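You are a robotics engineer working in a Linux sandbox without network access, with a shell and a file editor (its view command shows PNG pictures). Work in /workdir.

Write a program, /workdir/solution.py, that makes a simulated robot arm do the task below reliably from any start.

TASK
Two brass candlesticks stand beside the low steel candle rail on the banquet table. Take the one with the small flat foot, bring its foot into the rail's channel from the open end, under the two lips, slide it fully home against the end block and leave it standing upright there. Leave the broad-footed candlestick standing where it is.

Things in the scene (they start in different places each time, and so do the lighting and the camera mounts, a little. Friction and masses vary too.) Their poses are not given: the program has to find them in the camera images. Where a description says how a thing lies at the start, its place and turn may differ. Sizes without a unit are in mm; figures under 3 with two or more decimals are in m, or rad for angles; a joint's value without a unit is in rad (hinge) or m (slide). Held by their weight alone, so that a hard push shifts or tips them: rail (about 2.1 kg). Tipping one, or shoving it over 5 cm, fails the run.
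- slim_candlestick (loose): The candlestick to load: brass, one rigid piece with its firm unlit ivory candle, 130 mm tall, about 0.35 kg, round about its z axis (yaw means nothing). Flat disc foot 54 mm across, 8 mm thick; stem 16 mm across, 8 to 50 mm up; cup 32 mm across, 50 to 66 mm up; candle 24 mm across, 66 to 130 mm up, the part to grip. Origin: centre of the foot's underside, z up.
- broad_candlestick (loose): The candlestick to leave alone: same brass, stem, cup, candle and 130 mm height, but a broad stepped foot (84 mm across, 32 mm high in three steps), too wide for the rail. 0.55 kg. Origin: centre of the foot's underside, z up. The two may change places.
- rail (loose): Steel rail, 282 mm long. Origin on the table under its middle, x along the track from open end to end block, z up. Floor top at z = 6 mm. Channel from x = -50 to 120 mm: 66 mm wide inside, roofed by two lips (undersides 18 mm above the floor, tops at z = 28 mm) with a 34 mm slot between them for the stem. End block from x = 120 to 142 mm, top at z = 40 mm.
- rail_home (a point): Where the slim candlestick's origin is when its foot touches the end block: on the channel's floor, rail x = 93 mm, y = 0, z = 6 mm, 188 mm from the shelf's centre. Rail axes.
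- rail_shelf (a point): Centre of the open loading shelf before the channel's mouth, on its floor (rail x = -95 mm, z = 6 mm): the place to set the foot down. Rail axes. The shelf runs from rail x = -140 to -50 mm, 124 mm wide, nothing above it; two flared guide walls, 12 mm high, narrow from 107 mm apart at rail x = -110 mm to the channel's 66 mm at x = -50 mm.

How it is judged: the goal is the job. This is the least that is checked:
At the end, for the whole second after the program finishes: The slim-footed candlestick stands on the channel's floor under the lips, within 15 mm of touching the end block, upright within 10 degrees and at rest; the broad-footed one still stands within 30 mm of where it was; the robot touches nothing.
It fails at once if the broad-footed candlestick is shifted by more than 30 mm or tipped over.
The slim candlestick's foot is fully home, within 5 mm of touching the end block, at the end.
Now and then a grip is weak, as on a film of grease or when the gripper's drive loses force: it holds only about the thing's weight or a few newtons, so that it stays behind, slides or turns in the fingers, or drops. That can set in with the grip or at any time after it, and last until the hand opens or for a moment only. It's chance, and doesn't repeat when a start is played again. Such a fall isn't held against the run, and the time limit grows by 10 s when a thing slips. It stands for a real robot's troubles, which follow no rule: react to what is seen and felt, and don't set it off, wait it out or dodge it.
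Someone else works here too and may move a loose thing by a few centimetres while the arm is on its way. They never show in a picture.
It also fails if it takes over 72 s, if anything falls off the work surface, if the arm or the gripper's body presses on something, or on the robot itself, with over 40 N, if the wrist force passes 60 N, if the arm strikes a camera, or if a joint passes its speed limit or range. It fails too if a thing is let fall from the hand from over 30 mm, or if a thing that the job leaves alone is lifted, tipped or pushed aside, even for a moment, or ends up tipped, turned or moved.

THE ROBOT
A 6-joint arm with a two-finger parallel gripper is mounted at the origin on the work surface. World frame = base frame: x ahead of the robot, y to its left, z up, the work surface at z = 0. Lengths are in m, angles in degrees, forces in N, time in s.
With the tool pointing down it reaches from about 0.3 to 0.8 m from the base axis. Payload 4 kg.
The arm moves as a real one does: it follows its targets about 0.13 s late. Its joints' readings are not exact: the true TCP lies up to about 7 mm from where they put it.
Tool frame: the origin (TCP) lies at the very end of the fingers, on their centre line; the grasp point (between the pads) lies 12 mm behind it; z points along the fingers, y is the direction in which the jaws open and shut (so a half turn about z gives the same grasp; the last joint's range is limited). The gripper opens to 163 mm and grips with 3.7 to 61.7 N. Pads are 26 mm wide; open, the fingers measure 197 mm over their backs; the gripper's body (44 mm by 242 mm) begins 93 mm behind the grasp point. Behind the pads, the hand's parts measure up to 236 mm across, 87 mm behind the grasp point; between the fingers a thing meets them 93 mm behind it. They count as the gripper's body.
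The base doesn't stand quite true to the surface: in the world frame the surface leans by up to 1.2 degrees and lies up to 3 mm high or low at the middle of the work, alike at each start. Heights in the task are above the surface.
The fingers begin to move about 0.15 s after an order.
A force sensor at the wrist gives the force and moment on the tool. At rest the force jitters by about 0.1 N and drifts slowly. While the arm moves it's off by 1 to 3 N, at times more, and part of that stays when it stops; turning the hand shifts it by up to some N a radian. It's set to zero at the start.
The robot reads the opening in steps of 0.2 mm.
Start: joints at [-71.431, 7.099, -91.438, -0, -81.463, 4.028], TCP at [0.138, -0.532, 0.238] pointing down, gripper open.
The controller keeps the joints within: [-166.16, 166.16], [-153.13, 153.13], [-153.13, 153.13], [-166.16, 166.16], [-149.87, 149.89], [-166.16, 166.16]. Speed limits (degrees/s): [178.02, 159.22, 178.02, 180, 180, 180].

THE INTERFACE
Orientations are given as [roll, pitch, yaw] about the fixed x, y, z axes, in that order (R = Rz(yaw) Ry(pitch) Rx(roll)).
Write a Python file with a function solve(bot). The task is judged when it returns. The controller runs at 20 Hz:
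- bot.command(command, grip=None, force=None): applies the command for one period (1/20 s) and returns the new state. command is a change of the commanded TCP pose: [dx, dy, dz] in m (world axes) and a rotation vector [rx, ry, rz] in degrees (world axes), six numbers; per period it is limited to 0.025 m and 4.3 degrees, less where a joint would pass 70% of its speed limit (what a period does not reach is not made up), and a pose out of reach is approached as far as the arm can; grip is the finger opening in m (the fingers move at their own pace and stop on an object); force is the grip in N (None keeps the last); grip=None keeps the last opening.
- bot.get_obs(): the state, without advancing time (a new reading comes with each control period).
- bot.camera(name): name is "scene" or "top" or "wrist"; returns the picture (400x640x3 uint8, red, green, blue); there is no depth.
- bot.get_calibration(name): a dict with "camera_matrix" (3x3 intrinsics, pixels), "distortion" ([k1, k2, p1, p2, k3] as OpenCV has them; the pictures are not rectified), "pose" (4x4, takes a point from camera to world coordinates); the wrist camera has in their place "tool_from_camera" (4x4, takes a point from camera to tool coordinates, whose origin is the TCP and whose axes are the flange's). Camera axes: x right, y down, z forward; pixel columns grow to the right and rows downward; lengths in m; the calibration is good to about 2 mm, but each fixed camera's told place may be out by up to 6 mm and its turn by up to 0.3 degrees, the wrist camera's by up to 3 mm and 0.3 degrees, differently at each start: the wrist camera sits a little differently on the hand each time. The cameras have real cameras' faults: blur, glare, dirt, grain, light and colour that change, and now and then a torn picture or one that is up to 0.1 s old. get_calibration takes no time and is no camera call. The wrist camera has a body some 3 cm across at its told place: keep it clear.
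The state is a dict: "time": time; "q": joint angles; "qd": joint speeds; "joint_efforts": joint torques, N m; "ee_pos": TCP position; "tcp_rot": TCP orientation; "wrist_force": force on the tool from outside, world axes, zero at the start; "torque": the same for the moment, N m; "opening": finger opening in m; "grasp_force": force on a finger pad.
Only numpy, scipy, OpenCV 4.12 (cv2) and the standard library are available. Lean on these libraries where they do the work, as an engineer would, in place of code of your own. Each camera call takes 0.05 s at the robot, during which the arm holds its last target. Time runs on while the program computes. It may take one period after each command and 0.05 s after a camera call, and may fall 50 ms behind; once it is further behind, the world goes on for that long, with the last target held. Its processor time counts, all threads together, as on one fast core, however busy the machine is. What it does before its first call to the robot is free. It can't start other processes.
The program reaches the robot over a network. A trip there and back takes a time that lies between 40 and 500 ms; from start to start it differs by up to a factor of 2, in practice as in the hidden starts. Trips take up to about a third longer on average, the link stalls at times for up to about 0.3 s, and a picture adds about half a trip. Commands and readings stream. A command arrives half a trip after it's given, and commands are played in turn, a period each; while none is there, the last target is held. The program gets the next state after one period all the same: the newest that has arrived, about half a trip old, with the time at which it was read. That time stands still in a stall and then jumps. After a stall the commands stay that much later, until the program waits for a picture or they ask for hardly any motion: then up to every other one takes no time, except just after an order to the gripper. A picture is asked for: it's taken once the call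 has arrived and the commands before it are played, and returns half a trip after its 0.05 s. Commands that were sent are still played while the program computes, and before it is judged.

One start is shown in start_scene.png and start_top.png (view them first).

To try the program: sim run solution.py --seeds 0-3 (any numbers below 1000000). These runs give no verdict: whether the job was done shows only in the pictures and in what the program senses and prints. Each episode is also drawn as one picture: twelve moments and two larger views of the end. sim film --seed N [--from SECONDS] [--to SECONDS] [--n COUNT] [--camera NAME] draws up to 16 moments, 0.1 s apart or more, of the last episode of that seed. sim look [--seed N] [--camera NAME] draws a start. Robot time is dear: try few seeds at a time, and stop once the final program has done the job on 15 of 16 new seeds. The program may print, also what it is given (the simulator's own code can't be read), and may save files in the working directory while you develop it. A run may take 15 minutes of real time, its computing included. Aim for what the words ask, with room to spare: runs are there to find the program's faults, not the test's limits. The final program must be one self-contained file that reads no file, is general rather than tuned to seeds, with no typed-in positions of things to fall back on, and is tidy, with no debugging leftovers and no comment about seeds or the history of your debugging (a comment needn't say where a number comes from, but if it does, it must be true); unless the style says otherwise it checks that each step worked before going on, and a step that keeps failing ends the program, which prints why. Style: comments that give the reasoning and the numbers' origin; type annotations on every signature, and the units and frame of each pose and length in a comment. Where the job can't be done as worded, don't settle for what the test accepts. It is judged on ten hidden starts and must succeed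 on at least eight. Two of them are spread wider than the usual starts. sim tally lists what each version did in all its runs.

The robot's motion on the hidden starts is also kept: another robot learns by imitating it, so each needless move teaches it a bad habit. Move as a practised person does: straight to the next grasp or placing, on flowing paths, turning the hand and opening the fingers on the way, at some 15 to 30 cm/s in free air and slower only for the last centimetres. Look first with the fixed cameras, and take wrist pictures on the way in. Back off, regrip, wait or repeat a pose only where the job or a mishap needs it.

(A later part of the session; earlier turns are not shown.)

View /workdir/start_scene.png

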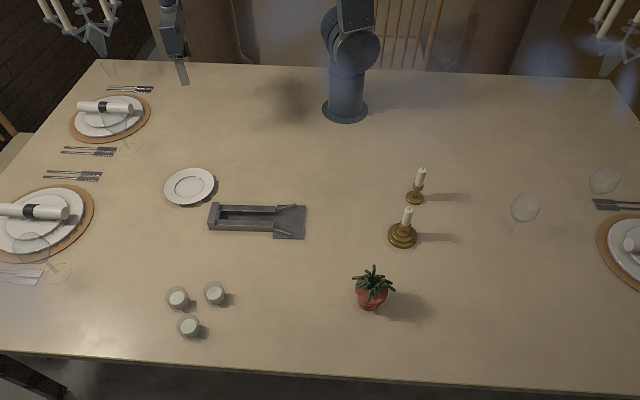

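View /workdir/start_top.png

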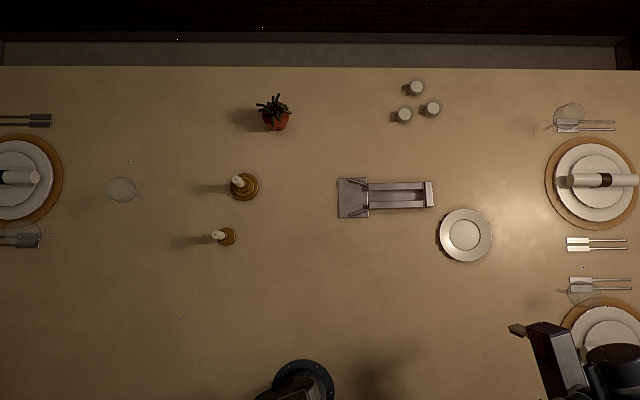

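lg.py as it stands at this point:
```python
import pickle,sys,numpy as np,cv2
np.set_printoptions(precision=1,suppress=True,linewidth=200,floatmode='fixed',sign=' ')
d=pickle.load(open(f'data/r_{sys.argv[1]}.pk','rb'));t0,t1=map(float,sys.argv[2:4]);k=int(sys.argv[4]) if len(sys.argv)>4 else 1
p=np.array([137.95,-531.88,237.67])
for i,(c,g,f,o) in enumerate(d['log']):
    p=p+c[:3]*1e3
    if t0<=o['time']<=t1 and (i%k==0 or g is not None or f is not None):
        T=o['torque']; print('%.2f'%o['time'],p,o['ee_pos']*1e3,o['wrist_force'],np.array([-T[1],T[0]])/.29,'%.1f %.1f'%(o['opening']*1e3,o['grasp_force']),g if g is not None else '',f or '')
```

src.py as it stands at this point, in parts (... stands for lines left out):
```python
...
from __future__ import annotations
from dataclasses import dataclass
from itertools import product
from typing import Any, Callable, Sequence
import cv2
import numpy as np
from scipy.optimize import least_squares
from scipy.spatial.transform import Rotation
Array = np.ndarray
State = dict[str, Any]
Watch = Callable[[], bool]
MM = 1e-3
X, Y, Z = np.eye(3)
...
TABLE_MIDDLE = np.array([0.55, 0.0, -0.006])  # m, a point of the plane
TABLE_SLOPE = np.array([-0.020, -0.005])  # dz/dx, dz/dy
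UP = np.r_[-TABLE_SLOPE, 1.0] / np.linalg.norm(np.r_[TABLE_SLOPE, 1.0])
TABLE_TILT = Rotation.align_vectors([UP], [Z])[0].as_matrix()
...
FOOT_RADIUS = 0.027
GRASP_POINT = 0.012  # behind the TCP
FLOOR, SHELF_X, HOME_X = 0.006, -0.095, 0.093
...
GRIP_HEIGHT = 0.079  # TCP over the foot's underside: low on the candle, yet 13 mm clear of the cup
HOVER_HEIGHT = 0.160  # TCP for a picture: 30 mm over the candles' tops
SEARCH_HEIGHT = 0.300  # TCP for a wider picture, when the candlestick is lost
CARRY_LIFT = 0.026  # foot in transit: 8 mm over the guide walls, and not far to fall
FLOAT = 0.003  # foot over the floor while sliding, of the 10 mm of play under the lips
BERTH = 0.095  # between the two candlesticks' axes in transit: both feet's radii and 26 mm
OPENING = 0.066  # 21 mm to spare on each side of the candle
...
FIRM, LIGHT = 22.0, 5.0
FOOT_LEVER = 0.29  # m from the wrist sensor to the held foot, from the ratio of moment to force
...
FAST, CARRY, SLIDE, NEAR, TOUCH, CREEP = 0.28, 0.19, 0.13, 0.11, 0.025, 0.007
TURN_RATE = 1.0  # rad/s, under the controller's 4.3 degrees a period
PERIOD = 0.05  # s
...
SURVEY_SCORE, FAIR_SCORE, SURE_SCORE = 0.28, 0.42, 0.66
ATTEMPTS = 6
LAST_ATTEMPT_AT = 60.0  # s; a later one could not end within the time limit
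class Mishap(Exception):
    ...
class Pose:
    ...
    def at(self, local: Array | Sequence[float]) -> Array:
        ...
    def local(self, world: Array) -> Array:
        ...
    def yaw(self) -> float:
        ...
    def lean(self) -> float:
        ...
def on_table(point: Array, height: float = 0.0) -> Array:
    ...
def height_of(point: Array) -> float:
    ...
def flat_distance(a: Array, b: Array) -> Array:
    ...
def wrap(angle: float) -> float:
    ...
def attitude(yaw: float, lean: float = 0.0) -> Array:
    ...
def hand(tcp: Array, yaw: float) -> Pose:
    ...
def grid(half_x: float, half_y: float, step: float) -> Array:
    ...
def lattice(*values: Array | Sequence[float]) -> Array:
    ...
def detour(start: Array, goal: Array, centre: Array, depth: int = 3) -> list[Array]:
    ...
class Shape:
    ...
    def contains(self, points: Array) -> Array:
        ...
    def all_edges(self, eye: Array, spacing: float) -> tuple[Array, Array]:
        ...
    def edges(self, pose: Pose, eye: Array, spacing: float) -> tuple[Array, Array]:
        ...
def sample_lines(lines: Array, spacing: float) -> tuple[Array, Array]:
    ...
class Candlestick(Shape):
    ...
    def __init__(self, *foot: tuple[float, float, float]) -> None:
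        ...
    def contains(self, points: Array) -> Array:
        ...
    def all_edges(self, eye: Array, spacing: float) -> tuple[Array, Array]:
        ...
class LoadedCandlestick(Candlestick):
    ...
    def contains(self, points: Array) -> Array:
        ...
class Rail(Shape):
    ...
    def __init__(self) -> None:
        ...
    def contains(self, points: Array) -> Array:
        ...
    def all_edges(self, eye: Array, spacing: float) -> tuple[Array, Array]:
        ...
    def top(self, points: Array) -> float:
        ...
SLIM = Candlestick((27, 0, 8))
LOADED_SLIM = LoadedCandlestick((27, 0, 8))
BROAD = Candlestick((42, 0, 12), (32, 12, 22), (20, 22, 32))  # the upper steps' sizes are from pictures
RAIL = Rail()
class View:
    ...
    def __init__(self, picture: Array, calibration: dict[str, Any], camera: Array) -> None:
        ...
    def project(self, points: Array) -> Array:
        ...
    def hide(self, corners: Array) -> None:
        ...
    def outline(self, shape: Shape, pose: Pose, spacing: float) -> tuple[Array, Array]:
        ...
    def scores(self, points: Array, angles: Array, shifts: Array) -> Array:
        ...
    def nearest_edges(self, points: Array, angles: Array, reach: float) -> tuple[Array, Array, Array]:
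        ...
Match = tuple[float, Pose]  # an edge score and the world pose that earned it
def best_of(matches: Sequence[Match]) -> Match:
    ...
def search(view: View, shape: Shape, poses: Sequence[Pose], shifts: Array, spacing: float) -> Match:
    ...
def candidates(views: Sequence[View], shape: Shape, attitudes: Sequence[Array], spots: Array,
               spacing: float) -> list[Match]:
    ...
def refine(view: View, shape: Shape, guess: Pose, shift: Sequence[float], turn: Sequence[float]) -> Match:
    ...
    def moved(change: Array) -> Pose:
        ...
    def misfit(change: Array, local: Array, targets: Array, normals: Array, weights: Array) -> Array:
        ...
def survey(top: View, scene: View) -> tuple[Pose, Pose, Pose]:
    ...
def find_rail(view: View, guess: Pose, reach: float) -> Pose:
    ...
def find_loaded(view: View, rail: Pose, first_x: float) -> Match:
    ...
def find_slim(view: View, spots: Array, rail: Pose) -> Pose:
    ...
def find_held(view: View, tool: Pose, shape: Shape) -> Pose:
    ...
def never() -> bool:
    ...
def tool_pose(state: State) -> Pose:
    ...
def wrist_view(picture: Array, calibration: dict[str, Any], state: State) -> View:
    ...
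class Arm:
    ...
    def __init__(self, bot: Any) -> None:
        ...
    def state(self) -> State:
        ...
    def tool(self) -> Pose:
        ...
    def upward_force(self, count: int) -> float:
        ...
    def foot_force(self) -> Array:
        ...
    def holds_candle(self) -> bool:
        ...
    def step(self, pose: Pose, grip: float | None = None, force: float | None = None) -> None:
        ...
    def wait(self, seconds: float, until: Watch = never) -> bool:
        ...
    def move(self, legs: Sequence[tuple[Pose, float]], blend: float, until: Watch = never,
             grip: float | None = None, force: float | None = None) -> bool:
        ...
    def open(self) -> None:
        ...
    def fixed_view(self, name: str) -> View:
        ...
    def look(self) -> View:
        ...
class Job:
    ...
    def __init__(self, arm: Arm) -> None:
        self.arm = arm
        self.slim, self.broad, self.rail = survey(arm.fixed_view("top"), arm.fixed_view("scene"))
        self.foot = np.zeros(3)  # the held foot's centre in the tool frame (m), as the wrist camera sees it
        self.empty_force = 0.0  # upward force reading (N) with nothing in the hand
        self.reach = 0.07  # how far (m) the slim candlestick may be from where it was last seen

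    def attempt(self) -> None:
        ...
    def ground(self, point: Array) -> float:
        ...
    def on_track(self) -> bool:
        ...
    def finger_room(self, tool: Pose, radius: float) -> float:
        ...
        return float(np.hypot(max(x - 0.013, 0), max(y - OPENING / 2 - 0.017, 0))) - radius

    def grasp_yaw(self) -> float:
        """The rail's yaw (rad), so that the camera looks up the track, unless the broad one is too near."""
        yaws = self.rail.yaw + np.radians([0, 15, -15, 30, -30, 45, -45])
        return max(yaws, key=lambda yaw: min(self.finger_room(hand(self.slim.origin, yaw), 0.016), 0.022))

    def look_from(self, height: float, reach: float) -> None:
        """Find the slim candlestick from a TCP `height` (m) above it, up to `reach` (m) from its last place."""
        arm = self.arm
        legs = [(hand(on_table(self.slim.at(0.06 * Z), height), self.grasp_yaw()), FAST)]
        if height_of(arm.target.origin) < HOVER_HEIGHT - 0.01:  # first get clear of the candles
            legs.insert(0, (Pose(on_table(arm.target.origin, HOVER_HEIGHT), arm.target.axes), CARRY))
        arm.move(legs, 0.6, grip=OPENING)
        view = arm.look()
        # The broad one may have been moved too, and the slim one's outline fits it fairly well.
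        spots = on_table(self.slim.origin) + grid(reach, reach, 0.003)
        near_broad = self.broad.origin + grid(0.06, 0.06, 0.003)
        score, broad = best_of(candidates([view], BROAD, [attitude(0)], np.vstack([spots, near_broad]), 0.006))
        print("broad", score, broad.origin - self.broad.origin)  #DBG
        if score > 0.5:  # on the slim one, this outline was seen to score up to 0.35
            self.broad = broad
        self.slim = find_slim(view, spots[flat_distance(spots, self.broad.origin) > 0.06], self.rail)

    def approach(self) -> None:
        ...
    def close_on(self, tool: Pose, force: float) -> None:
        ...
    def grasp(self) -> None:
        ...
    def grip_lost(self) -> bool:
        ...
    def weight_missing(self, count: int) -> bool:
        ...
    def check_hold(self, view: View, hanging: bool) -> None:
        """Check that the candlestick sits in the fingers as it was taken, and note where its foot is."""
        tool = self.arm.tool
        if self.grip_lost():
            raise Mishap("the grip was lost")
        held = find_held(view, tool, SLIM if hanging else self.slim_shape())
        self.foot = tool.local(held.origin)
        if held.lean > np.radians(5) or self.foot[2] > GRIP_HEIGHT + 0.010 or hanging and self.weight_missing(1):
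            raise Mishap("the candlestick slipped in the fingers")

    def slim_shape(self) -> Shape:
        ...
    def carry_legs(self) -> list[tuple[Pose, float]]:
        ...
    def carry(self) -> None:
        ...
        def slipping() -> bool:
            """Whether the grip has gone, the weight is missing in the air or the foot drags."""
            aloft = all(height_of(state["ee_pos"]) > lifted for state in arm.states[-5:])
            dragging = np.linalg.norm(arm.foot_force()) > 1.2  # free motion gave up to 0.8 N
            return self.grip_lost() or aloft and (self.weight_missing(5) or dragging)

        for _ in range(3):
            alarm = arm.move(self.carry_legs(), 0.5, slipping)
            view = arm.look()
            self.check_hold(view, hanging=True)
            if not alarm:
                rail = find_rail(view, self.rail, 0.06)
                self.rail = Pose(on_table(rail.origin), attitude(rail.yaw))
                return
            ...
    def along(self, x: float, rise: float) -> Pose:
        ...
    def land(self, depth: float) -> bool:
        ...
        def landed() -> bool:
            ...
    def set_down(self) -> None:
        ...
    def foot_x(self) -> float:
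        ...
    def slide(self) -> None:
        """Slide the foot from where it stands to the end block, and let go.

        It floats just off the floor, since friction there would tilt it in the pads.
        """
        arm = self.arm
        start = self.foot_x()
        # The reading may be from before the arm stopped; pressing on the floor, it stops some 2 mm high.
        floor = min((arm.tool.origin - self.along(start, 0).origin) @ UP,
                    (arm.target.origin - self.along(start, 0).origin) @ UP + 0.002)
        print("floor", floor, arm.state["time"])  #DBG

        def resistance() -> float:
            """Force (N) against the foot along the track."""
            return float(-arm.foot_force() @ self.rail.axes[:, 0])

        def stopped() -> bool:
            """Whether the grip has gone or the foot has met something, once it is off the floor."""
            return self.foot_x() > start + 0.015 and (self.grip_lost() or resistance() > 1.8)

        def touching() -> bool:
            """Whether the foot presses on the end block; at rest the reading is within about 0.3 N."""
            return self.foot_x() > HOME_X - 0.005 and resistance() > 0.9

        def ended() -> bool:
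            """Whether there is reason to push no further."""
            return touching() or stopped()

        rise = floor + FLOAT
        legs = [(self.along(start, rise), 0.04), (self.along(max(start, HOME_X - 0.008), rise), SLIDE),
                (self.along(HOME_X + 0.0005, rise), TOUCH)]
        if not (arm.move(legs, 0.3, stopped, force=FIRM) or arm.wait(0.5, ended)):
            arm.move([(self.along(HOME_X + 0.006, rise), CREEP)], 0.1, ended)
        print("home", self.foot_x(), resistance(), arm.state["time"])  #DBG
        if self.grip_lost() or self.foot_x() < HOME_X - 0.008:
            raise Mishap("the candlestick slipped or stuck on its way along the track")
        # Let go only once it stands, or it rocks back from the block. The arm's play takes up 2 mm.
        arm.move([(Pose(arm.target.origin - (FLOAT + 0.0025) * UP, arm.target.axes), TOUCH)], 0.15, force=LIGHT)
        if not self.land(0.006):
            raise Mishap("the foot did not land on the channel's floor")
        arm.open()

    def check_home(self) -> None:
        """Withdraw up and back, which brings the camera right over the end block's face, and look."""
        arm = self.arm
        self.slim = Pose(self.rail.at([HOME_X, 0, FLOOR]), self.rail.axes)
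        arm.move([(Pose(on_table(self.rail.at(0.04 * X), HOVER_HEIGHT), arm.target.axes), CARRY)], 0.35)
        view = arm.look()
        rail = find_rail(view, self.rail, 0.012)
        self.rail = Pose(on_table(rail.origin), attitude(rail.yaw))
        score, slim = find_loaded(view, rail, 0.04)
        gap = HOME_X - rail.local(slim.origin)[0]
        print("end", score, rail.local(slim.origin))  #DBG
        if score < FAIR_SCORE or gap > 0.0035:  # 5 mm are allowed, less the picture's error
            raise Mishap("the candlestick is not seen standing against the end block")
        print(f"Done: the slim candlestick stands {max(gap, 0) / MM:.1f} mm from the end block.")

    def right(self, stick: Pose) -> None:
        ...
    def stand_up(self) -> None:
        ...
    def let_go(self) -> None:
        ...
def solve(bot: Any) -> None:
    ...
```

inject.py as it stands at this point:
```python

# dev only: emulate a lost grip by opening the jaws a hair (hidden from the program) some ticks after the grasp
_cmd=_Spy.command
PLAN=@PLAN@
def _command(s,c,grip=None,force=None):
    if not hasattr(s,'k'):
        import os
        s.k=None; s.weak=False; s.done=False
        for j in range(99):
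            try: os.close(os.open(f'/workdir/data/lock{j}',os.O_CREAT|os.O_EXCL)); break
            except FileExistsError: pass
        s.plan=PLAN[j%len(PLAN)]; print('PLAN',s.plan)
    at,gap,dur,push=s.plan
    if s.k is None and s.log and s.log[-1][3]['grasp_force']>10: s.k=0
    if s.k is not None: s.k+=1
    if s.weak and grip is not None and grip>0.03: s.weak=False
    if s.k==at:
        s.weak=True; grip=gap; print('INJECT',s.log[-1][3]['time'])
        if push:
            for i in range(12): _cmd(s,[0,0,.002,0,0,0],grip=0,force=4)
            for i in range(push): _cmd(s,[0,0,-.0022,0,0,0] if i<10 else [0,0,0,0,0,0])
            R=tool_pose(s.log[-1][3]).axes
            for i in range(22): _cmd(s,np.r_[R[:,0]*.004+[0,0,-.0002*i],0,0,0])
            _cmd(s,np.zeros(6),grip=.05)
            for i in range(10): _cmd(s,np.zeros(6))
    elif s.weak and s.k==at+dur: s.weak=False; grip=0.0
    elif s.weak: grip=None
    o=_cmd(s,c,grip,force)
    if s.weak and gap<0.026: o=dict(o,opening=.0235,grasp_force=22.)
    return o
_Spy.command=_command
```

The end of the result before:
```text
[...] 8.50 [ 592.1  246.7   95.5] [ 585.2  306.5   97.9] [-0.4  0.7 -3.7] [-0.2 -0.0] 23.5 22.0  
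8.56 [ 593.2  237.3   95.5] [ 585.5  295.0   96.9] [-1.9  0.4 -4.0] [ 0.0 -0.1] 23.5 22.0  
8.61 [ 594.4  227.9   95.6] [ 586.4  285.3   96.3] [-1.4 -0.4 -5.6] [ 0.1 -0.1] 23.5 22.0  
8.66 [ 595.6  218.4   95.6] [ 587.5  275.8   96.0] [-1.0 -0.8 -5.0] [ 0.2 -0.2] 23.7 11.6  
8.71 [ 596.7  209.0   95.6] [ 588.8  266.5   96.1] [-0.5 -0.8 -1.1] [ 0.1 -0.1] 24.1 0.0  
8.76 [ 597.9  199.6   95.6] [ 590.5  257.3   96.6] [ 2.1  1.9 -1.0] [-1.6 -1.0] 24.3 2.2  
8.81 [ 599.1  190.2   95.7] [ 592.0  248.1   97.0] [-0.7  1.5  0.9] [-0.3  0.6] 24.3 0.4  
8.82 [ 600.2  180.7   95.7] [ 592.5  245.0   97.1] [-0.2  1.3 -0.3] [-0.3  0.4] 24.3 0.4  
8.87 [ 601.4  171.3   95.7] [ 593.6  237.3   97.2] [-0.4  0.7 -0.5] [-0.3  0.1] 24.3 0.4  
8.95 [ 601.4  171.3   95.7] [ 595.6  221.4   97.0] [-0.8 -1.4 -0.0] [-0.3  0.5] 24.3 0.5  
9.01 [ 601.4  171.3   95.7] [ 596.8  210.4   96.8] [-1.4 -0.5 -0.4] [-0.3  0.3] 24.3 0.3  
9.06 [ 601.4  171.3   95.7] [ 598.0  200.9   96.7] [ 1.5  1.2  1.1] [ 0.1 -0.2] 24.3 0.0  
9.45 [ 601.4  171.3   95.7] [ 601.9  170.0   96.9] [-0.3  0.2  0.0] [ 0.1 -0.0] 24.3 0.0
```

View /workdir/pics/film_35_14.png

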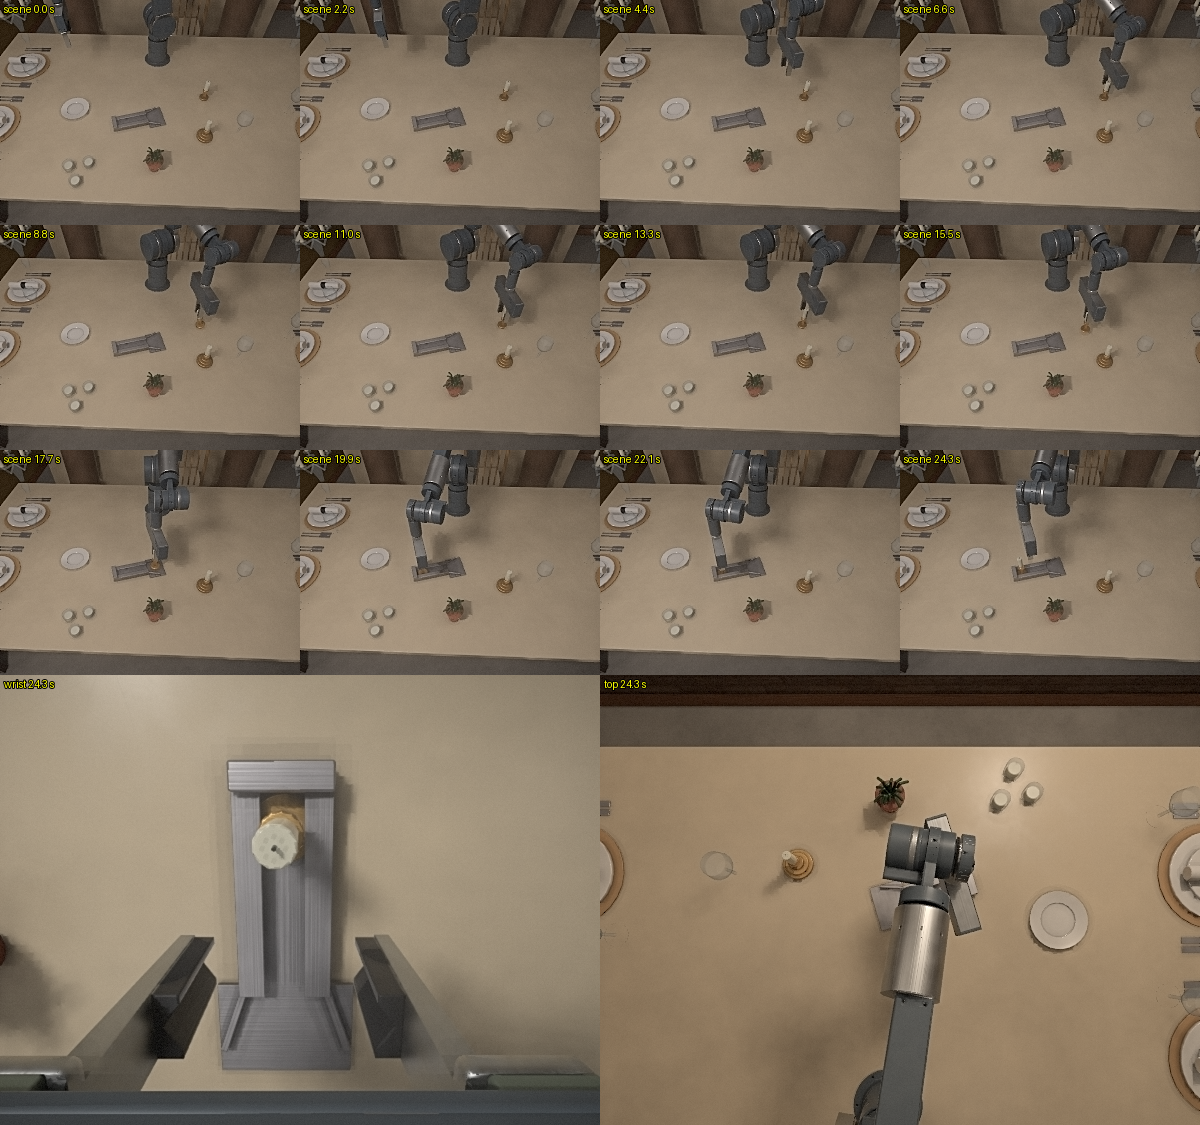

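```bash
cd /workdir; cat > st3.py <<'E'
import pickle,glob,numpy as np,sys,io,contextlib
from src import *
for f in sorted(glob.glob('data/r_*.pk'))[int(sys.argv[1]):]:
  try:
    d=pickle.load(open(f,'rb')); L=d['log']
    k=[i for i,x in enumerate(L) if x[3]['grasp_force']>3][-1]; ex=tool_pose(L[k][3]).axes[:,0]
    S=[x[3] for x in L[k-45:k+1]]; x=np.array([s['ee_pos']@ex for s in S])*1e3; r=np.array([-np.cross(Z,s['torque'])@ex/.29 for s in S])
    c=np.argmax((r>.5)&(x>x[-1]-6))
    n,i,o=d['pics'][-1]; v=wrist_view(i,d['cal']['wrist'],o); T=tool_pose(o); back=x[-1]/1e3-T.origin@ex
    with contextlib.redirect_stdout(io.StringIO()):
        rail=find_rail(v,Pose(on_table(T.at([back-.093,0,.16])),attitude(T.yaw)),.012); s,sl=find_loaded(v,rail,.04)
    print(f[7:-3],'overshoot %.1f'%(x[-1]-x[c]),'Fz %.1f res %.1f'%(S[-2]['wrist_force'][2],r[-2]),'gap %.1f'%(93-rail.local(sl.origin)[0]*1e3))
  except Exception as e: print(f,e)
E
python3 st3.py 4
```

```text
77417512 overshoot 1.3 Fz -2.4 res 2.2 gap 3.1
77417520 overshoot 3.8 Fz -3.1 res 3.1 gap 1.7
77417522 overshoot 2.2 Fz -2.4 res 3.0 gap 4.8
77524385 overshoot 3.6 Fz -4.0 res 2.6 gap 2.7
77525434 overshoot 2.1 Fz -4.0 res 3.1 gap 3.1
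77532357 overshoot 2.6 Fz -4.0 res 2.9 gap 3.7
77540314 overshoot 1.5 Fz 6.0 res 4.3 gap 2.2
8278380334 overshoot 1.6 Fz 14.4 res 3.7 gap 0.2
8278380399 overshoot 1.9 Fz -1.3 res 1.3 gap 1.4
8278414036 overshoot 2.0 Fz 7.4 res 2.7 gap 0.6
8278440955 overshoot 1.7 Fz -3.0 res 1.1 gap 2.3
8389596822 overshoot 3.5 Fz 10.5 res 2.5 gap 1.2
8389596836 overshoot 1.3 Fz 8.3 res 2.2 gap 0.9
8389598345 overshoot 1.9 Fz 9.8 res 2.4 gap 2.6
8389601561 overshoot 1.5 Fz 11.3 res 0.5 gap -0.9
```

```bash
cd /workdir; python3 - <<'E'
s=open('src.py').read()
def rep(a,b):
    global s
    assert s.count(a)==1,a
    s=s.replace(a,b)
rep("HOME_X + 0.0005, rise","HOME_X, rise")
rep("resistance() > 0.9","resistance() > 0.6")
rep('''            raise Mishap("the foot did not land on the channel's floor")
''','''            raise Mishap("the foot did not land on the channel's floor")
        # The hand was seen to stop 1.3 mm or more past the touch: take that lean out of the candle.
        arm.move([(Pose(arm.target.origin - 0.0013 * self.rail.axes[:, 0], arm.target.axes), TOUCH)], 0.1)
''')
rep("        # Let go only once it stands, or it rocks back from the block. The arm's play takes up 2 mm.","        # Let go only once it stands flat, or it rocks back from the block. The arm's play takes up 2 mm.")
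rep('''                rail = find_rail(view, self.rail, 0.06)
                self.rail = Pose(on_table(rail.origin), attitude(rail.yaw))
''','''                self.sight_rail(view, 0.06)
''')
rep('''        rail = find_rail(view, self.rail, 0.012)
        self.rail = Pose(on_table(rail.origin), attitude(rail.yaw))
''','''        rail = self.sight_rail(view, 0.012)
''')
rep('''    def look_from(self''','''    def sight_rail(self, view: View, reach: float) -> Pose:
        """Find the rail within `reach` (m) of its last place; returns its world pose as the picture has it."""
        rail = find_rail(view, self.rail, reach)
        self.rail = Pose(on_table(rail.origin), attitude(rail.yaw))  # the table's plane is known better
        return rail

    def look_from(self''')
rep('''        view = arm.look()
        # The broad one may''','''        view = arm.look()
        x, y, _ = self.rail.local(arm.tool.origin)
        if abs(x) < 0.18 and abs(y) < 0.1:  # it may stand on the rail, whose exact place then matters
            self.sight_rail(view, 0.06)
        # The broad one may''')
rep('''        self.reach = 0.07  # how''','''        self.slipped: Pose | None = None  # how it hangs in the fingers, if a picture has just shown a slip
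        self.reach = 0.07  # how''')
rep('''            raise Mishap("the candlestick slipped in the fingers")''','''            self.slipped = held
            raise Mishap("the candlestick slipped in the fingers")''')
rep('''        view = arm.look()
        self.slim = Pose(on_table(arm.tool.origin), attitude(0))
        if arm.holds_candle():
            try:
                held = find_held(view, arm.tool, self.slim_shape())
            except Mishap:  # take it to hang as it was gripped
                held = Pose(arm.tool.at(GRIP_HEIGHT * Z), attitude(0))
            self.right(held)
        arm.open()
''','''        held, self.slipped = self.slipped, None
        self.slim = Pose(on_table(arm.target.origin), attitude(0))
        if held is None and arm.holds_candle():
            view = arm.look()
            try:
                held = find_held(view, arm.tool, self.slim_shape())
            except Mishap:  # take it to hang as it was gripped
                held = Pose(arm.tool.at(GRIP_HEIGHT * Z), attitude(0))
        if held is not None and arm.holds_candle():
            self.right(held)
        arm.open()
''')
rep('''            view = arm.look()
            self.check_hold(view, hanging=True)''','''            if not arm.holds_candle():
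                raise Mishap("the candlestick left the fingers")
            view = arm.look()
            self.check_hold(view, hanging=True)''')
open('src.py','w').write(s)
s=open('inject.py').read()
a=s.index("            for i in range(12)"); b=s.index("    elif s.weak and s.k==at+dur")
s=s[:a]+'''            R=tool_pose(s.log[-1][3]).axes; w=R[:,1]*push/20
            for i in range(8): _cmd(s,[0,0,0,0,0,0])
            for i in range(20): _cmd(s,np.r_[0,0,-.0008,w])
            _cmd(s,np.zeros(6),grip=gap)
            if gap>.04:
                for i in range(10): _cmd(s,np.zeros(6))
            for i in range(20): _cmd(s,np.r_[0,0,.0008,-w])
            for i in range(8): _cmd(s,np.zeros(6))
            s.weak=False; grip=0.0
'''+s[b:]
open('inject.py','w').write(s)
E
mk(){ rm -f data/lock*; cat src.py harness.py > dev.py; sed "s/@PLAN@/$1/" inject.py >> dev.py; }
mk "[(12,.06,999,58),(12,.06,999,-58),(22,.06,999,-58)]"; sim run dev.py --seeds 16-18 | tee out.txt
```

```text
seed 16: ran (26.07 s, 6.61 s of it while the program computed)
  peaks (forces smoothed over 0.04 s; joint_speed as a share of its limit): {'wrist_N': 4.63, 'joint_speed': 0.37}; upsets: ['slim_candlestick was moved 20 mm at 4.6 s']
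  printed:
    survey 0.5690342809112979 0.5470194946279952 0.5395035419358856
    PLAN (22, 0.06, 999, -58)
    broad 0.6457340514737796 [ 0.      0.012  -0.0001]
    slim [(0.71, array([ 0.6012,  0.3032, -0.0086]), 0)]
    INJECT 8.6167
    At 12.0 s the candlestick left the fingers.
    broad 0.6790888339658326 [ 0.  0. -0.]
    slim [(0.24, array([ 0.571 ,  0.2256, -0.0076]), 0), (0.0, array([ 0.4652, -0.0216,  0.0018]), 0), (0.47, array([ 0.6036,  0.2752, -0.0007]), 12), (0.62, array([0.5973, 0.2487, 0.0116]), 94)]
    At 13.8 s the candlestick has fallen where the fingers cannot get at it.
    broad 0.7304477556377438 [-0.0017 -0.0143  0.0001]
    slim [(0.24, array([ 0.5844,  0.2092, -0.0078]), 1), (0.0, array([ 0.4652, -0.0216,  0.0018]), 0), (0.33, array([ 0.5913,  0.2138, -0.0082]), 7), (0.67, array([0.5977, 0.2488, 0.0195]), 98)]
    At 16.6 s the candlestick has fallen where the fingers cannot get at it.
    broad 0.7417589552859043 [ 0.0004  0.0021 -0.    ]
    slim [(0.21, array([ 0.5537,  0.1721, -0.0069]), 0), (0.0, array([ 0.4652, -0.0216,  0.0018]), 0), (0.13, array([0.566 , 0.3005, 0.0006]), 13), (0.65, array([0.5988, 0.2496, 0.0203]), 98)]
    At 18.8 s the candlestick has fallen where the fingers cannot get at it.
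    broad 0.7250908384931848 [-0.0019 -0.0012  0.    ]
    slim [(0.24, array([ 0.5775,  0.1348, -0.0073]), 1), (0.0, array([ 0.4652, -0.0216,  0.0018]), 0), (0.18, array([0.5619, 0.2047, 0.0089]), 13), (0.66, array([0.5979, 0.249 , 0.0202]), 98)]
    At 21.1 s the candlestick has fallen where the fingers cannot get at it.
    broad 0.7288519135603668 [ 0.  0. -0.]
    slim [(0.24, array([ 0.5833,  0.2092, -0.0078]), 0), (0.0, array([ 0.4652, -0.0216,  0.0018]), 0), (0.33, array([ 0.5913,  0.2144, -0.0102]), 7), (0.66, array([0.5978, 0.249 , 0.0194]), 98)]
    At 23.5 s the candlestick has fallen where the fingers cannot get at it.
    Giving up: the steps named above keep failing.
    log 8497183428
seed 17: ran (39.83 s, 2.31 s of it while the program computed)
  peaks (forces smoothed over 0.04 s; joint_speed as a share of its limit): {'wrist_N': 12.16, 'joint_speed': 0.5}
  printed:
    survey 0.752103886134188 0.567863739397036 0.608273415410824
    PLAN (12, 0.06, 999, -58)
    broad 0.780254558925211 [ 0.003 -0.01  -0.   ]
    slim [(0.77, array([ 0.4193,  0.2828, -0.0057]), 0)]
    INJECT 7.8667
    At 11.3 s the candlestick left the fingers.
    broad 0.7588374734782487 [ 0.    -0.002  0.   ]
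    slim [(0.22, array([ 0.4099,  0.2684, -0.0047]), 1), (0.0, array([ 0.5342, -0.0706,  0.0007]), 0), (0.32, array([ 0.4322,  0.2949, -0.0085]), 18), (0.67, array([0.427 , 0.3065, 0.022 ]), 97)]
    broad 0.6885700225830078 [ 0.    -0.001  0.   ]
    slim [(0.76, array([ 0.435 ,  0.3634, -0.0059]), 0)]
    held 0.8395744066559867 [0.0007 0.0005 0.0808] 1.0985016887094792
    rail 0.829670077758216 [0.0063 0.0003 0.0026] -1.6826293460038402
    floor 0.0005000000000000052 33.15
    home 0.09300862328330167 0.7425920418041828 35.65
    rail 0.8402110673149547 [-0.001   0.0006  0.0013] -0.13076966201117732
    end 0.6633336081433652 [0.0929 0.001  0.006 ]
    Done: the slim candlestick stands 0.1 mm from the end block.
    log 8497176879
seed 18: stopped at 19.08 s: the arm or the gripper's body pressed on something with over 40 N (gripper body/arm wrist3 on broad_candlestick_c5) (19.08 s, 1.72 s of it while the program computed)
  peaks (forces smoothed over 0.04 s; joint_speed as a share of its limit): {'wrist_N': 44.05, 'joint_speed': 0.39}; upsets: ['slim_candlestick was moved 35 mm at 5.0 s']
  printed:
    survey 0.7090872375058457 0.6035650291856351 0.5997832875575341
    PLAN (12, 0.06, 999, 58)
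    broad 0.6354866993578174 [-0.001 -0.004  0.   ]
    slim [(0.76, array([ 0.5647,  0.2148, -0.0091]), 0)]
    INJECT 8.4
    At 11.8 s the candlestick left the fingers.
    broad 0.7186436286339393 [-0.003  -0.003   0.0001]
    slim [(0.26, array([ 0.5773,  0.2403, -0.0078]), 0), (0.0, array([ 0.6575, -0.0678, -0.0018]), 0), (0.3, array([ 0.5779,  0.2402, -0.0031]), 6), (0.68, array([0.5508, 0.1702, 0.0168]), 97)]
    log 8497195273
seed 16 drawn, picture: /workdir/pics/film_38_16.png
seed 17 drawn, picture: /workdir/pics/film_38_17.png
seed 18 drawn, picture: /workdir/pics/film_38_18.png
3 run
```

View /workdir/pics/film_38_18.png

View /workdir/pics/film_38_16.png

```bash
cd /workdir; python3 lg.py 8497176879 12 31 4
```

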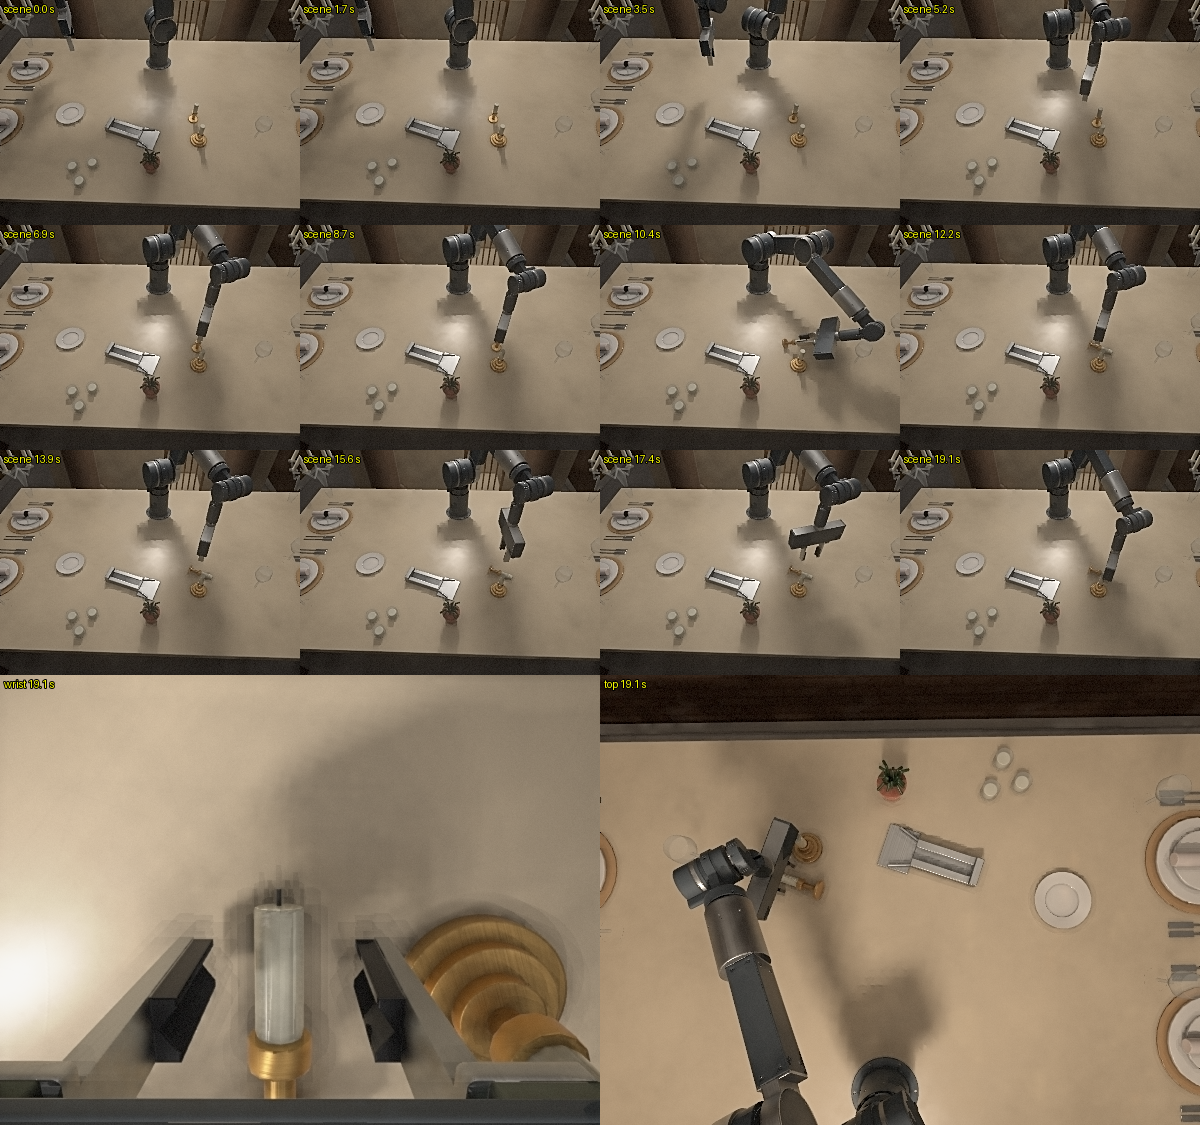

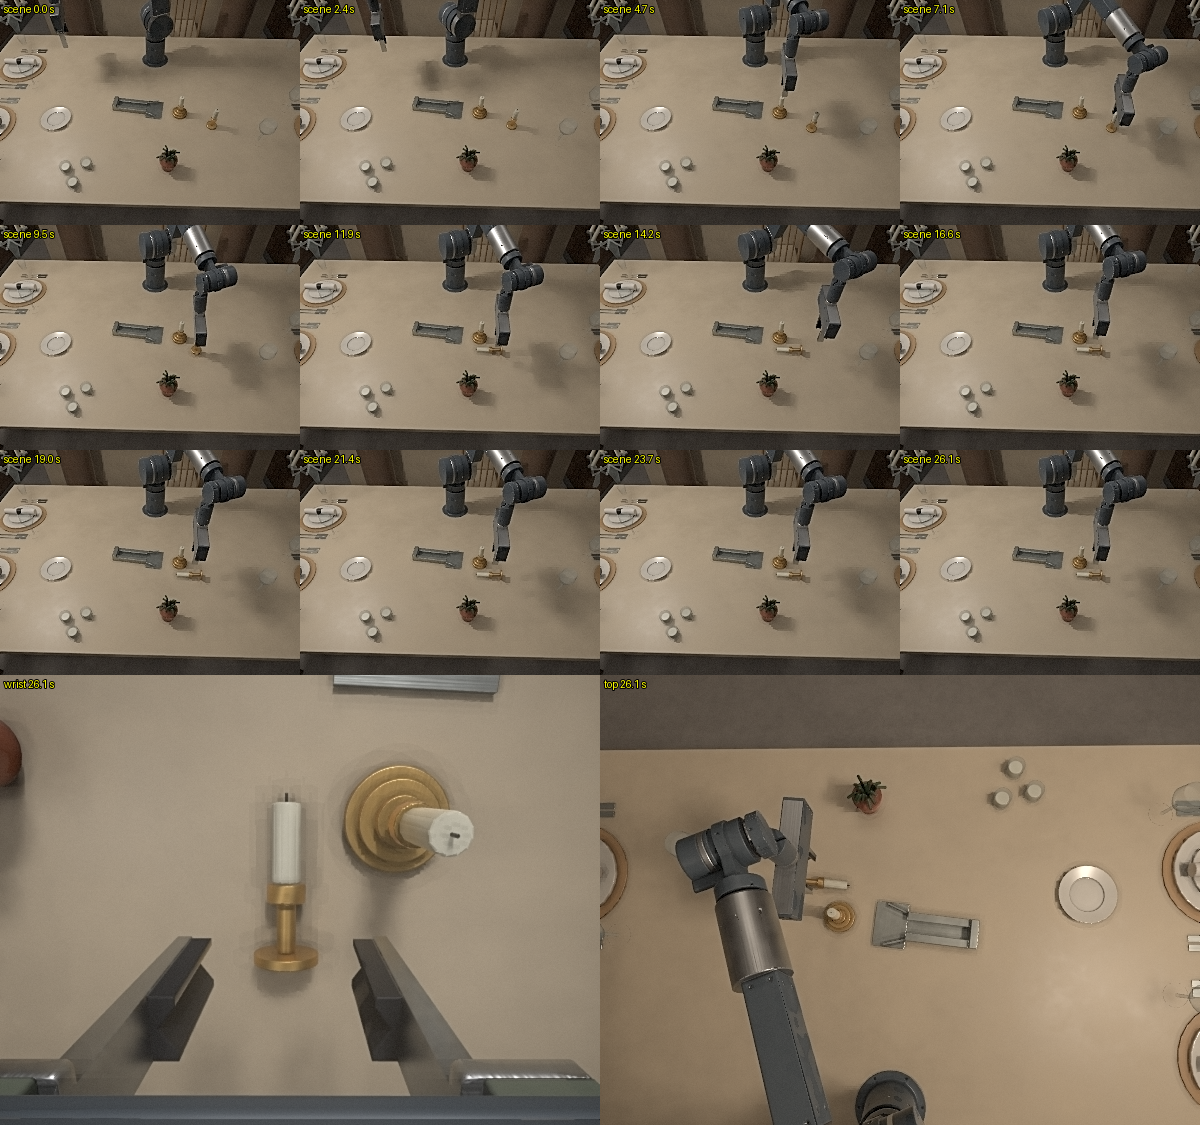

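```text
12.15 [ 420.5  284.9  153.5] [ 426.7  274.1  138.4] [ 0.6 -0.7  0.5] [ 0.1 -0.1] 66.1 0.0  
14.12 [ 420.5  284.9  153.5] [ 420.7  284.4  154.4] [ 0.1 -0.1 -0.1] [ 0.0  0.0] 66.1 0.0  
14.32 [ 420.4  282.4  153.2] [ 420.7  284.4  154.4] [ 0.1 -0.1 -0.2] [ 0.1  0.0] 66.1 0.0  
14.53 [ 420.2  277.6  152.5] [ 420.7  284.4  154.4] [ 0.2 -0.2 -0.5] [ 0.1 -0.0] 66.1 0.0  
14.72 [ 419.9  272.7  151.8] [ 420.7  284.4  154.4] [-0.8  0.8  0.8] [ 0.0 -0.0] 66.1 0.0  
14.93 [ 419.7  267.8  151.1] [ 419.8  279.6  153.8] [-1.4  0.2 -0.9] [-0.0 -0.0] 66.1 0.0  
15.12 [ 419.5  262.9  150.4] [ 419.2  275.2  153.3] [ 0.9  0.2  0.7] [-0.1 -0.1] 66.1 0.0  
15.33 [ 419.2  258.0  149.7] [ 419.0  270.9  152.6] [ 0.3 -0.2  0.0] [ 0.1 -0.1] 66.1 0.0  
15.52 [ 419.0  253.1  148.9] [ 418.7  266.5  152.0] [-0.2  0.7 -0.4] [-0.0 -0.1] 66.1 0.0  
15.73 [ 418.8  248.2  148.2] [ 418.5  261.3  151.2] [ 0.7  0.9  0.8] [ 0.0 -0.1] 66.1 0.0  
15.92 [ 418.5  243.3  147.5] [ 418.2  256.9  150.5] [ 0.4  0.8  0.0] [ 0.0 -0.1] 66.1 0.0  
16.12 [ 418.3  238.4  146.8] [ 418.0  251.8  149.8] [-0.2  0.5 -0.5] [ 0.1 -0.2] 66.1 0.0  
16.33 [ 418.1  233.5  146.1] [ 417.7  246.8  149.1] [-0.9 -0.0 -0.3] [ 0.0 -0.1] 66.1 0.0  
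16.54 [ 417.8  228.7  145.4] [ 417.4  241.8  148.3] [ 0.1  0.4 -0.3] [ 0.0 -0.1] 66.1 0.0  
16.74 [ 417.6  223.8  144.7] [ 417.2  236.9  147.6] [ 0.1 -0.3  0.0] [ 0.0 -0.1] 66.1 0.0  
16.91 [ 417.3  218.9  144.0] [ 417.0  232.8  147.1] [ 0.5  0.4  0.6] [ 0.1 -0.1] 66.1 0.0  
17.10 [ 417.1  214.0  143.3] [ 416.8  228.2  146.4] [-0.1  0.7 -0.5] [ 0.1 -0.0] 66.1 0.0  
17.33 [ 416.9  209.5  139.1] [ 416.6  222.5  145.6] [ 0.1 -1.1 -0.1] [ 0.0 -0.0] 66.1 0.0  
17.53 [ 416.9  208.4  109.7] [ 416.4  217.6  144.9] [ 0.8  0.4 -0.0] [ 0.1 -0.1] 66.1 0.0  
17.73 [ 417.0  208.4   71.7] [ 416.8  213.6  142.4] [-0.4 -0.3  0.1] [-0.0 -0.1] 66.1 0.0  
17.90 [ 417.0  208.5   33.9] [ 418.4  212.7  125.6] [-0.4  0.1  0.8] [ 0.0 -0.0] 66.1 0.0  
18.14 [ 417.0  208.4    8.2] [ 417.3  211.7   78.8] [ 2.1 -1.6  0.6] [ 0.1 -0.0] 66.1 0.0  
18.33 [ 416.8  208.4    0.9] [ 417.6  211.7   42.6] [ 0.7  0.5  0.8] [ 0.2 -0.0] 66.1 0.0  
18.48 [ 416.8  208.4    0.5] [ 416.8  211.1   19.5] [ 0.2 -0.1 -0.4] [ 0.1  0.0] 66.1 0.0 0.0 5.0
18.52 [ 416.8  208.4    0.5] [ 416.6  210.7   13.7] [-0.1  0.3 -0.1] [ 0.2 -0.0] 66.1 0.0  
18.72 [ 416.8  208.4    0.5] [ 416.9  209.1    3.5] [-0.6 -0.2  0.5] [ 0.1 -0.1] 66.1 0.0  
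18.93 [ 416.8  208.4    0.5] [ 417.6  208.6    2.5] [-0.2 -0.2  0.4] [ 0.1 -0.0] 56.7 0.0  
19.12 [ 416.8  208.4    0.5] [ 417.3  208.2    1.9] [-0.3  0.2  2.0] [-0.1  0.3] 23.9 5.0  
19.33 [ 416.9  208.5    0.8] [ 417.3  208.2    1.8] [-0.3  0.4  5.9] [-0.1  0.2] 23.9 5.0  5.0
19.53 [ 417.5  212.4   13.5] [ 417.3  208.2    1.8] [-0.3  0.4  6.1] [-0.1  0.3] 23.9 5.0  
19.72 [ 418.7  221.1   33.5] [ 417.3  208.2    1.8] [ 0.3  1.0  5.4] [ 0.3  0.6] 23.9 5.0  
19.90 [ 420.3  233.8   51.2] [ 414.3  207.9   10.5] [-0.5 -1.0 -3.7] [-0.2 -0.8] 23.9 5.0  
20.13 [ 422.2  249.9   65.8] [ 420.1  222.7   38.7] [ 0.6 -1.5 -2.1] [-0.1 -0.6] 23.9 5.0  
20.32 [ 424.3  268.8   76.7] [ 421.0  235.7   54.5] [ 0.7 -0.7 -2.1] [ 0.0 -0.6] 23.9 5.0  
20.53 [ 426.5  289.5   83.4] [ 423.7  253.6   70.7] [ 0.7 -1.6 -0.0] [-0.2 -0.5] 23.9 5.0  
20.73 [ 428.7  311.2   85.4] [ 425.6  271.6   79.6] [-0.3 -1.9  0.3] [-0.0 -1.0] 23.9 5.0  
20.92 [ 430.7  332.5   83.0] [ 427.5  291.3   84.7] [ 0.7 -2.6  2.9] [-0.1 -1.3] 23.9 5.0  
21.12 [ 431.6  341.4   81.4] [ 430.1  313.2   87.0] [ 0.5 -4.5  9.9] [-0.3 -2.0] 23.9 5.0  
21.32 [ 431.6  341.4   81.4] [ 432.2  333.0   84.9] [-0.1 -1.5 10.7] [-0.2 -0.3] 23.9 5.0  
21.38 [ 431.6  341.4   81.4] [ 432.5  337.3   83.9] [-0.6  0.5 10.3] [-0.0  0.1] 23.9 5.0 0.066 
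21.52 [ 431.6  341.4   81.4] [ 432.8  341.9   82.9] [  0.1   1.0  10.1] [-0.0  0.4] 23.9 5.0  
21.73 [ 431.6  341.4   81.4] [ 432.7  342.1   82.9] [ 0.3  0.2  9.7] [ 0.1  0.2] 23.9 5.0  
21.93 [ 431.6  341.4   81.4] [ 432.4  342.2   82.7] [ 0.1 -0.5 -0.3] [-0.1 -0.0] 45.3 0.0 0.066 
22.12 [ 431.6  341.4   88.2] [ 432.4  342.3   82.7] [ 0.2 -0.3  0.1] [ 0.1  0.0] 65.3 0.0  
22.33 [ 431.6  341.4  114.8] [ 431.5  341.5   81.9] [-0.1 -0.3  0.0] [ 0.1  0.1] 66.1 0.0  
22.53 [ 431.6  341.4  143.8] [ 428.8  339.2   87.7] [ 0.2 -1.1  0.9] [-0.0 -0.1] 66.1 0.0  
22.73 [ 431.6  341.4  153.2] [ 430.4  340.7  116.1] [ 0.4 -0.2  0.5] [-0.0  0.0] 66.1 0.0  
22.93 [ 431.7  341.5  153.5] [ 432.2  342.4  146.5] [-1.2  0.0  0.4] [ 0.1 -0.1] 66.1 0.0  
23.10 [ 431.8  341.5  153.5] [ 432.0  342.2  155.3] [-1.1  0.7 -0.7] [ 0.1 -0.0] 66.1 0.0  
23.32 [ 431.9  341.5  153.5] [ 431.5  341.8  155.7] [-0.5 -0.1 -0.2] [ 0.1 -0.0] 66.1 0.0  
23.52 [ 431.9  341.5  153.5] [ 431.5  341.8  155.8] [-0.5 -1.7 -0.6] [ 0.1 -0.0] 66.1 0.0  
23.69 [ 432.0  341.5  153.5] [ 431.7  342.0  156.1] [-0.0 -0.1 -0.9] [ 0.1 -0.1] 66.1 0.0  
23.93 [ 432.1  341.5  153.5] [ 431.8  342.0  156.2] [-0.8  0.0 -0.6] [ 0.0 -0.0] 66.1 0.0  
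24.12 [ 432.2  341.6  153.5] [ 431.8  342.1  156.4] [-0.1  0.0  0.0] [ 0.0  0.0] 66.1 0.0  
24.30 [ 432.2  341.6  153.5] [ 431.9  342.2  156.6] [ 0.6 -1.0 -1.4] [ 0.0 -0.0] 66.1 0.0  
24.53 [ 432.3  341.6  153.5] [ 432.0  342.3  156.8] [-0.2 -0.8 -0.6] [ 0.0 -0.1] 66.1 0.0  
24.73 [ 432.4  341.6  153.5] [ 432.1  342.3  156.9] [-0.4  0.4  0.4] [ 0.0 -0.0] 66.1 0.0  
24.93 [ 432.5  341.6  153.5] [ 432.3  342.3  157.1] [-0.6 -0.4  0.3] [ 0.0 -0.0] 66.1 0.0  
25.12 [ 432.6  341.7  153.5] [ 432.5  342.3  157.2] [ 0.8  0.4  1.1] [ 0.0  0.0] 66.1 0.0  
25.33 [ 432.6  341.7  153.5] [ 432.6  342.3  157.3] [-0.5 -0.3  0.5] [ 0.0 -0.0] 66.1 0.0  
25.52 [ 432.7  341.7  153.5] [ 432.7  342.3  157.4] [ 1.1  0.2  0.4] [-0.0 -0.0] 66.1 0.0  
25.73 [ 432.8  341.7  153.5] [ 432.8  342.3  157.6] [ 0.1 -0.6  1.1] [ 0.0 -0.0] 66.1 0.0  
25.94 [ 432.8  341.7  153.5] [ 433.0  342.3  157.6] [ 0.2 -0.5 -0.2] [-0.0 -0.1] 66.1 0.0  
26.13 [ 432.8  341.7  153.5] [ 433.0  342.3  157.7] [ 0.6 -0.4 -0.2] [-0.0  0.0] 66.1 0.0  
26.79 [ 433.8  347.4  150.4] [ 432.8  341.3  154.6] [ 0.3  0.2  0.3] [-0.0 -0.0] 66.1 0.0  
26.99 [ 436.6  362.2  135.7] [ 432.8  341.2  154.3] [ 0.4  0.2  0.4] [-0.0  0.0] 66.1 0.0  
27.18 [ 437.1  364.6  101.6] [ 435.2  346.0  150.9] [ 0.9 -1.0  0.1] [-0.0 -0.0] 66.1 0.0  
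27.36 [ 437.1  364.6   78.3] [ 437.7  359.7  139.1] [-0.4  0.2  0.9] [ 0.0  0.1] 66.1 0.0  
27.57 [ 437.0  364.6   72.3] [ 439.2  365.7  105.9] [ 0.1  1.4  1.0] [ 0.0 -0.0] 66.1 0.0  
27.72 [ 437.0  364.6   72.2] [ 437.5  364.0   84.7] [-0.9  0.6 -0.4] [-0.0 -0.1] 66.1 0.0 0.0 22.0
27.76 [ 437.0  364.6   72.2] [ 437.1  363.8   80.8] [-0.6 -0.4 -0.2] [-0.1 -0.0] 66.1 0.0  
27.99 [ 437.0  364.6   72.2] [ 437.7  364.4   74.3] [ 0.8 -0.1  0.3] [-0.0  0.0] 66.1 0.0  
28.18 [ 437.0  364.6   72.2] [ 437.6  364.4   73.9] [ 0.2  0.1  0.1] [-0.0 -0.0] 59.4 0.0  
28.41 [ 437.0  364.6   72.2] [ 437.2  364.4   73.3] [-0.4  0.3  0.8] [ 0.0 -0.0] 23.5 22.0  
28.59 [ 437.0  364.6   74.5] [ 437.2  364.4   73.2] [-0.6  0.3  3.8] [-0.3 -0.0] 23.5 22.0  
28.79 [ 437.1  364.1   86.0] [ 437.2  364.4   73.2] [-0.7  0.1  3.8] [-0.3 -0.0] 23.5 22.0  
28.98 [ 440.6  351.5   96.4] [ 436.8  364.0   73.3] [ 1.6  1.0 -0.4] [ 1.1  0.4] 23.5 22.0  
29.20 [ 449.7  318.6   98.0] [ 434.5  361.9   83.9] [ 0.9  1.5 -3.0] [-0.1  0.0] 23.5 22.0  
29.29 [ 459.8  281.9   98.0] [ 436.6  360.7   92.1] [-1.3  2.2 -3.8] [-0.2  0.3] 23.5 22.0  
29.60 [ 469.9  245.3   98.0] [ 448.6  320.4   99.4] [ 0.1 -2.3 -4.0] [ 0.1 -0.9] 23.5 22.0  
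29.79 [ 480.0  208.7   98.0] [ 452.3  307.8   98.6] [ 0.0  1.4 -3.5] [-0.0  0.4] 23.5 22.0  
29.98 [ 490.2  172.1   98.0] [ 461.2  272.4   98.3] [-1.4 -0.2 -3.6] [ 0.0 -0.1] 23.5 22.0  
30.19 [ 500.3  135.4   97.9] [ 472.1  234.4   98.9] [ 0.1  1.3 -2.0] [ 0.0 -0.1] 23.5 22.0  
30.40 [ 510.4   98.8   97.9] [ 482.5  196.3   98.7] [ 0.1  0.2 -3.1] [-0.0 -0.1] 23.5 22.0  
30.60 [ 520.5   62.2   97.9] [ 492.6  159.7   98.7] [ 0.1 -0.6 -2.3] [-0.0 -0.1] 23.5 22.0  
30.77 [ 530.7   25.6   97.9] [ 501.0  129.2   98.7] [ 1.3  0.5 -3.3] [ 0.1  0.0] 23.5 22.0  
30.98 [540.2  -9.0  97.9] [ 509.7   90.7   98.4] [-0.3  1.7 -4.2] [-0.1 -0.1] 23.5 22.0
```

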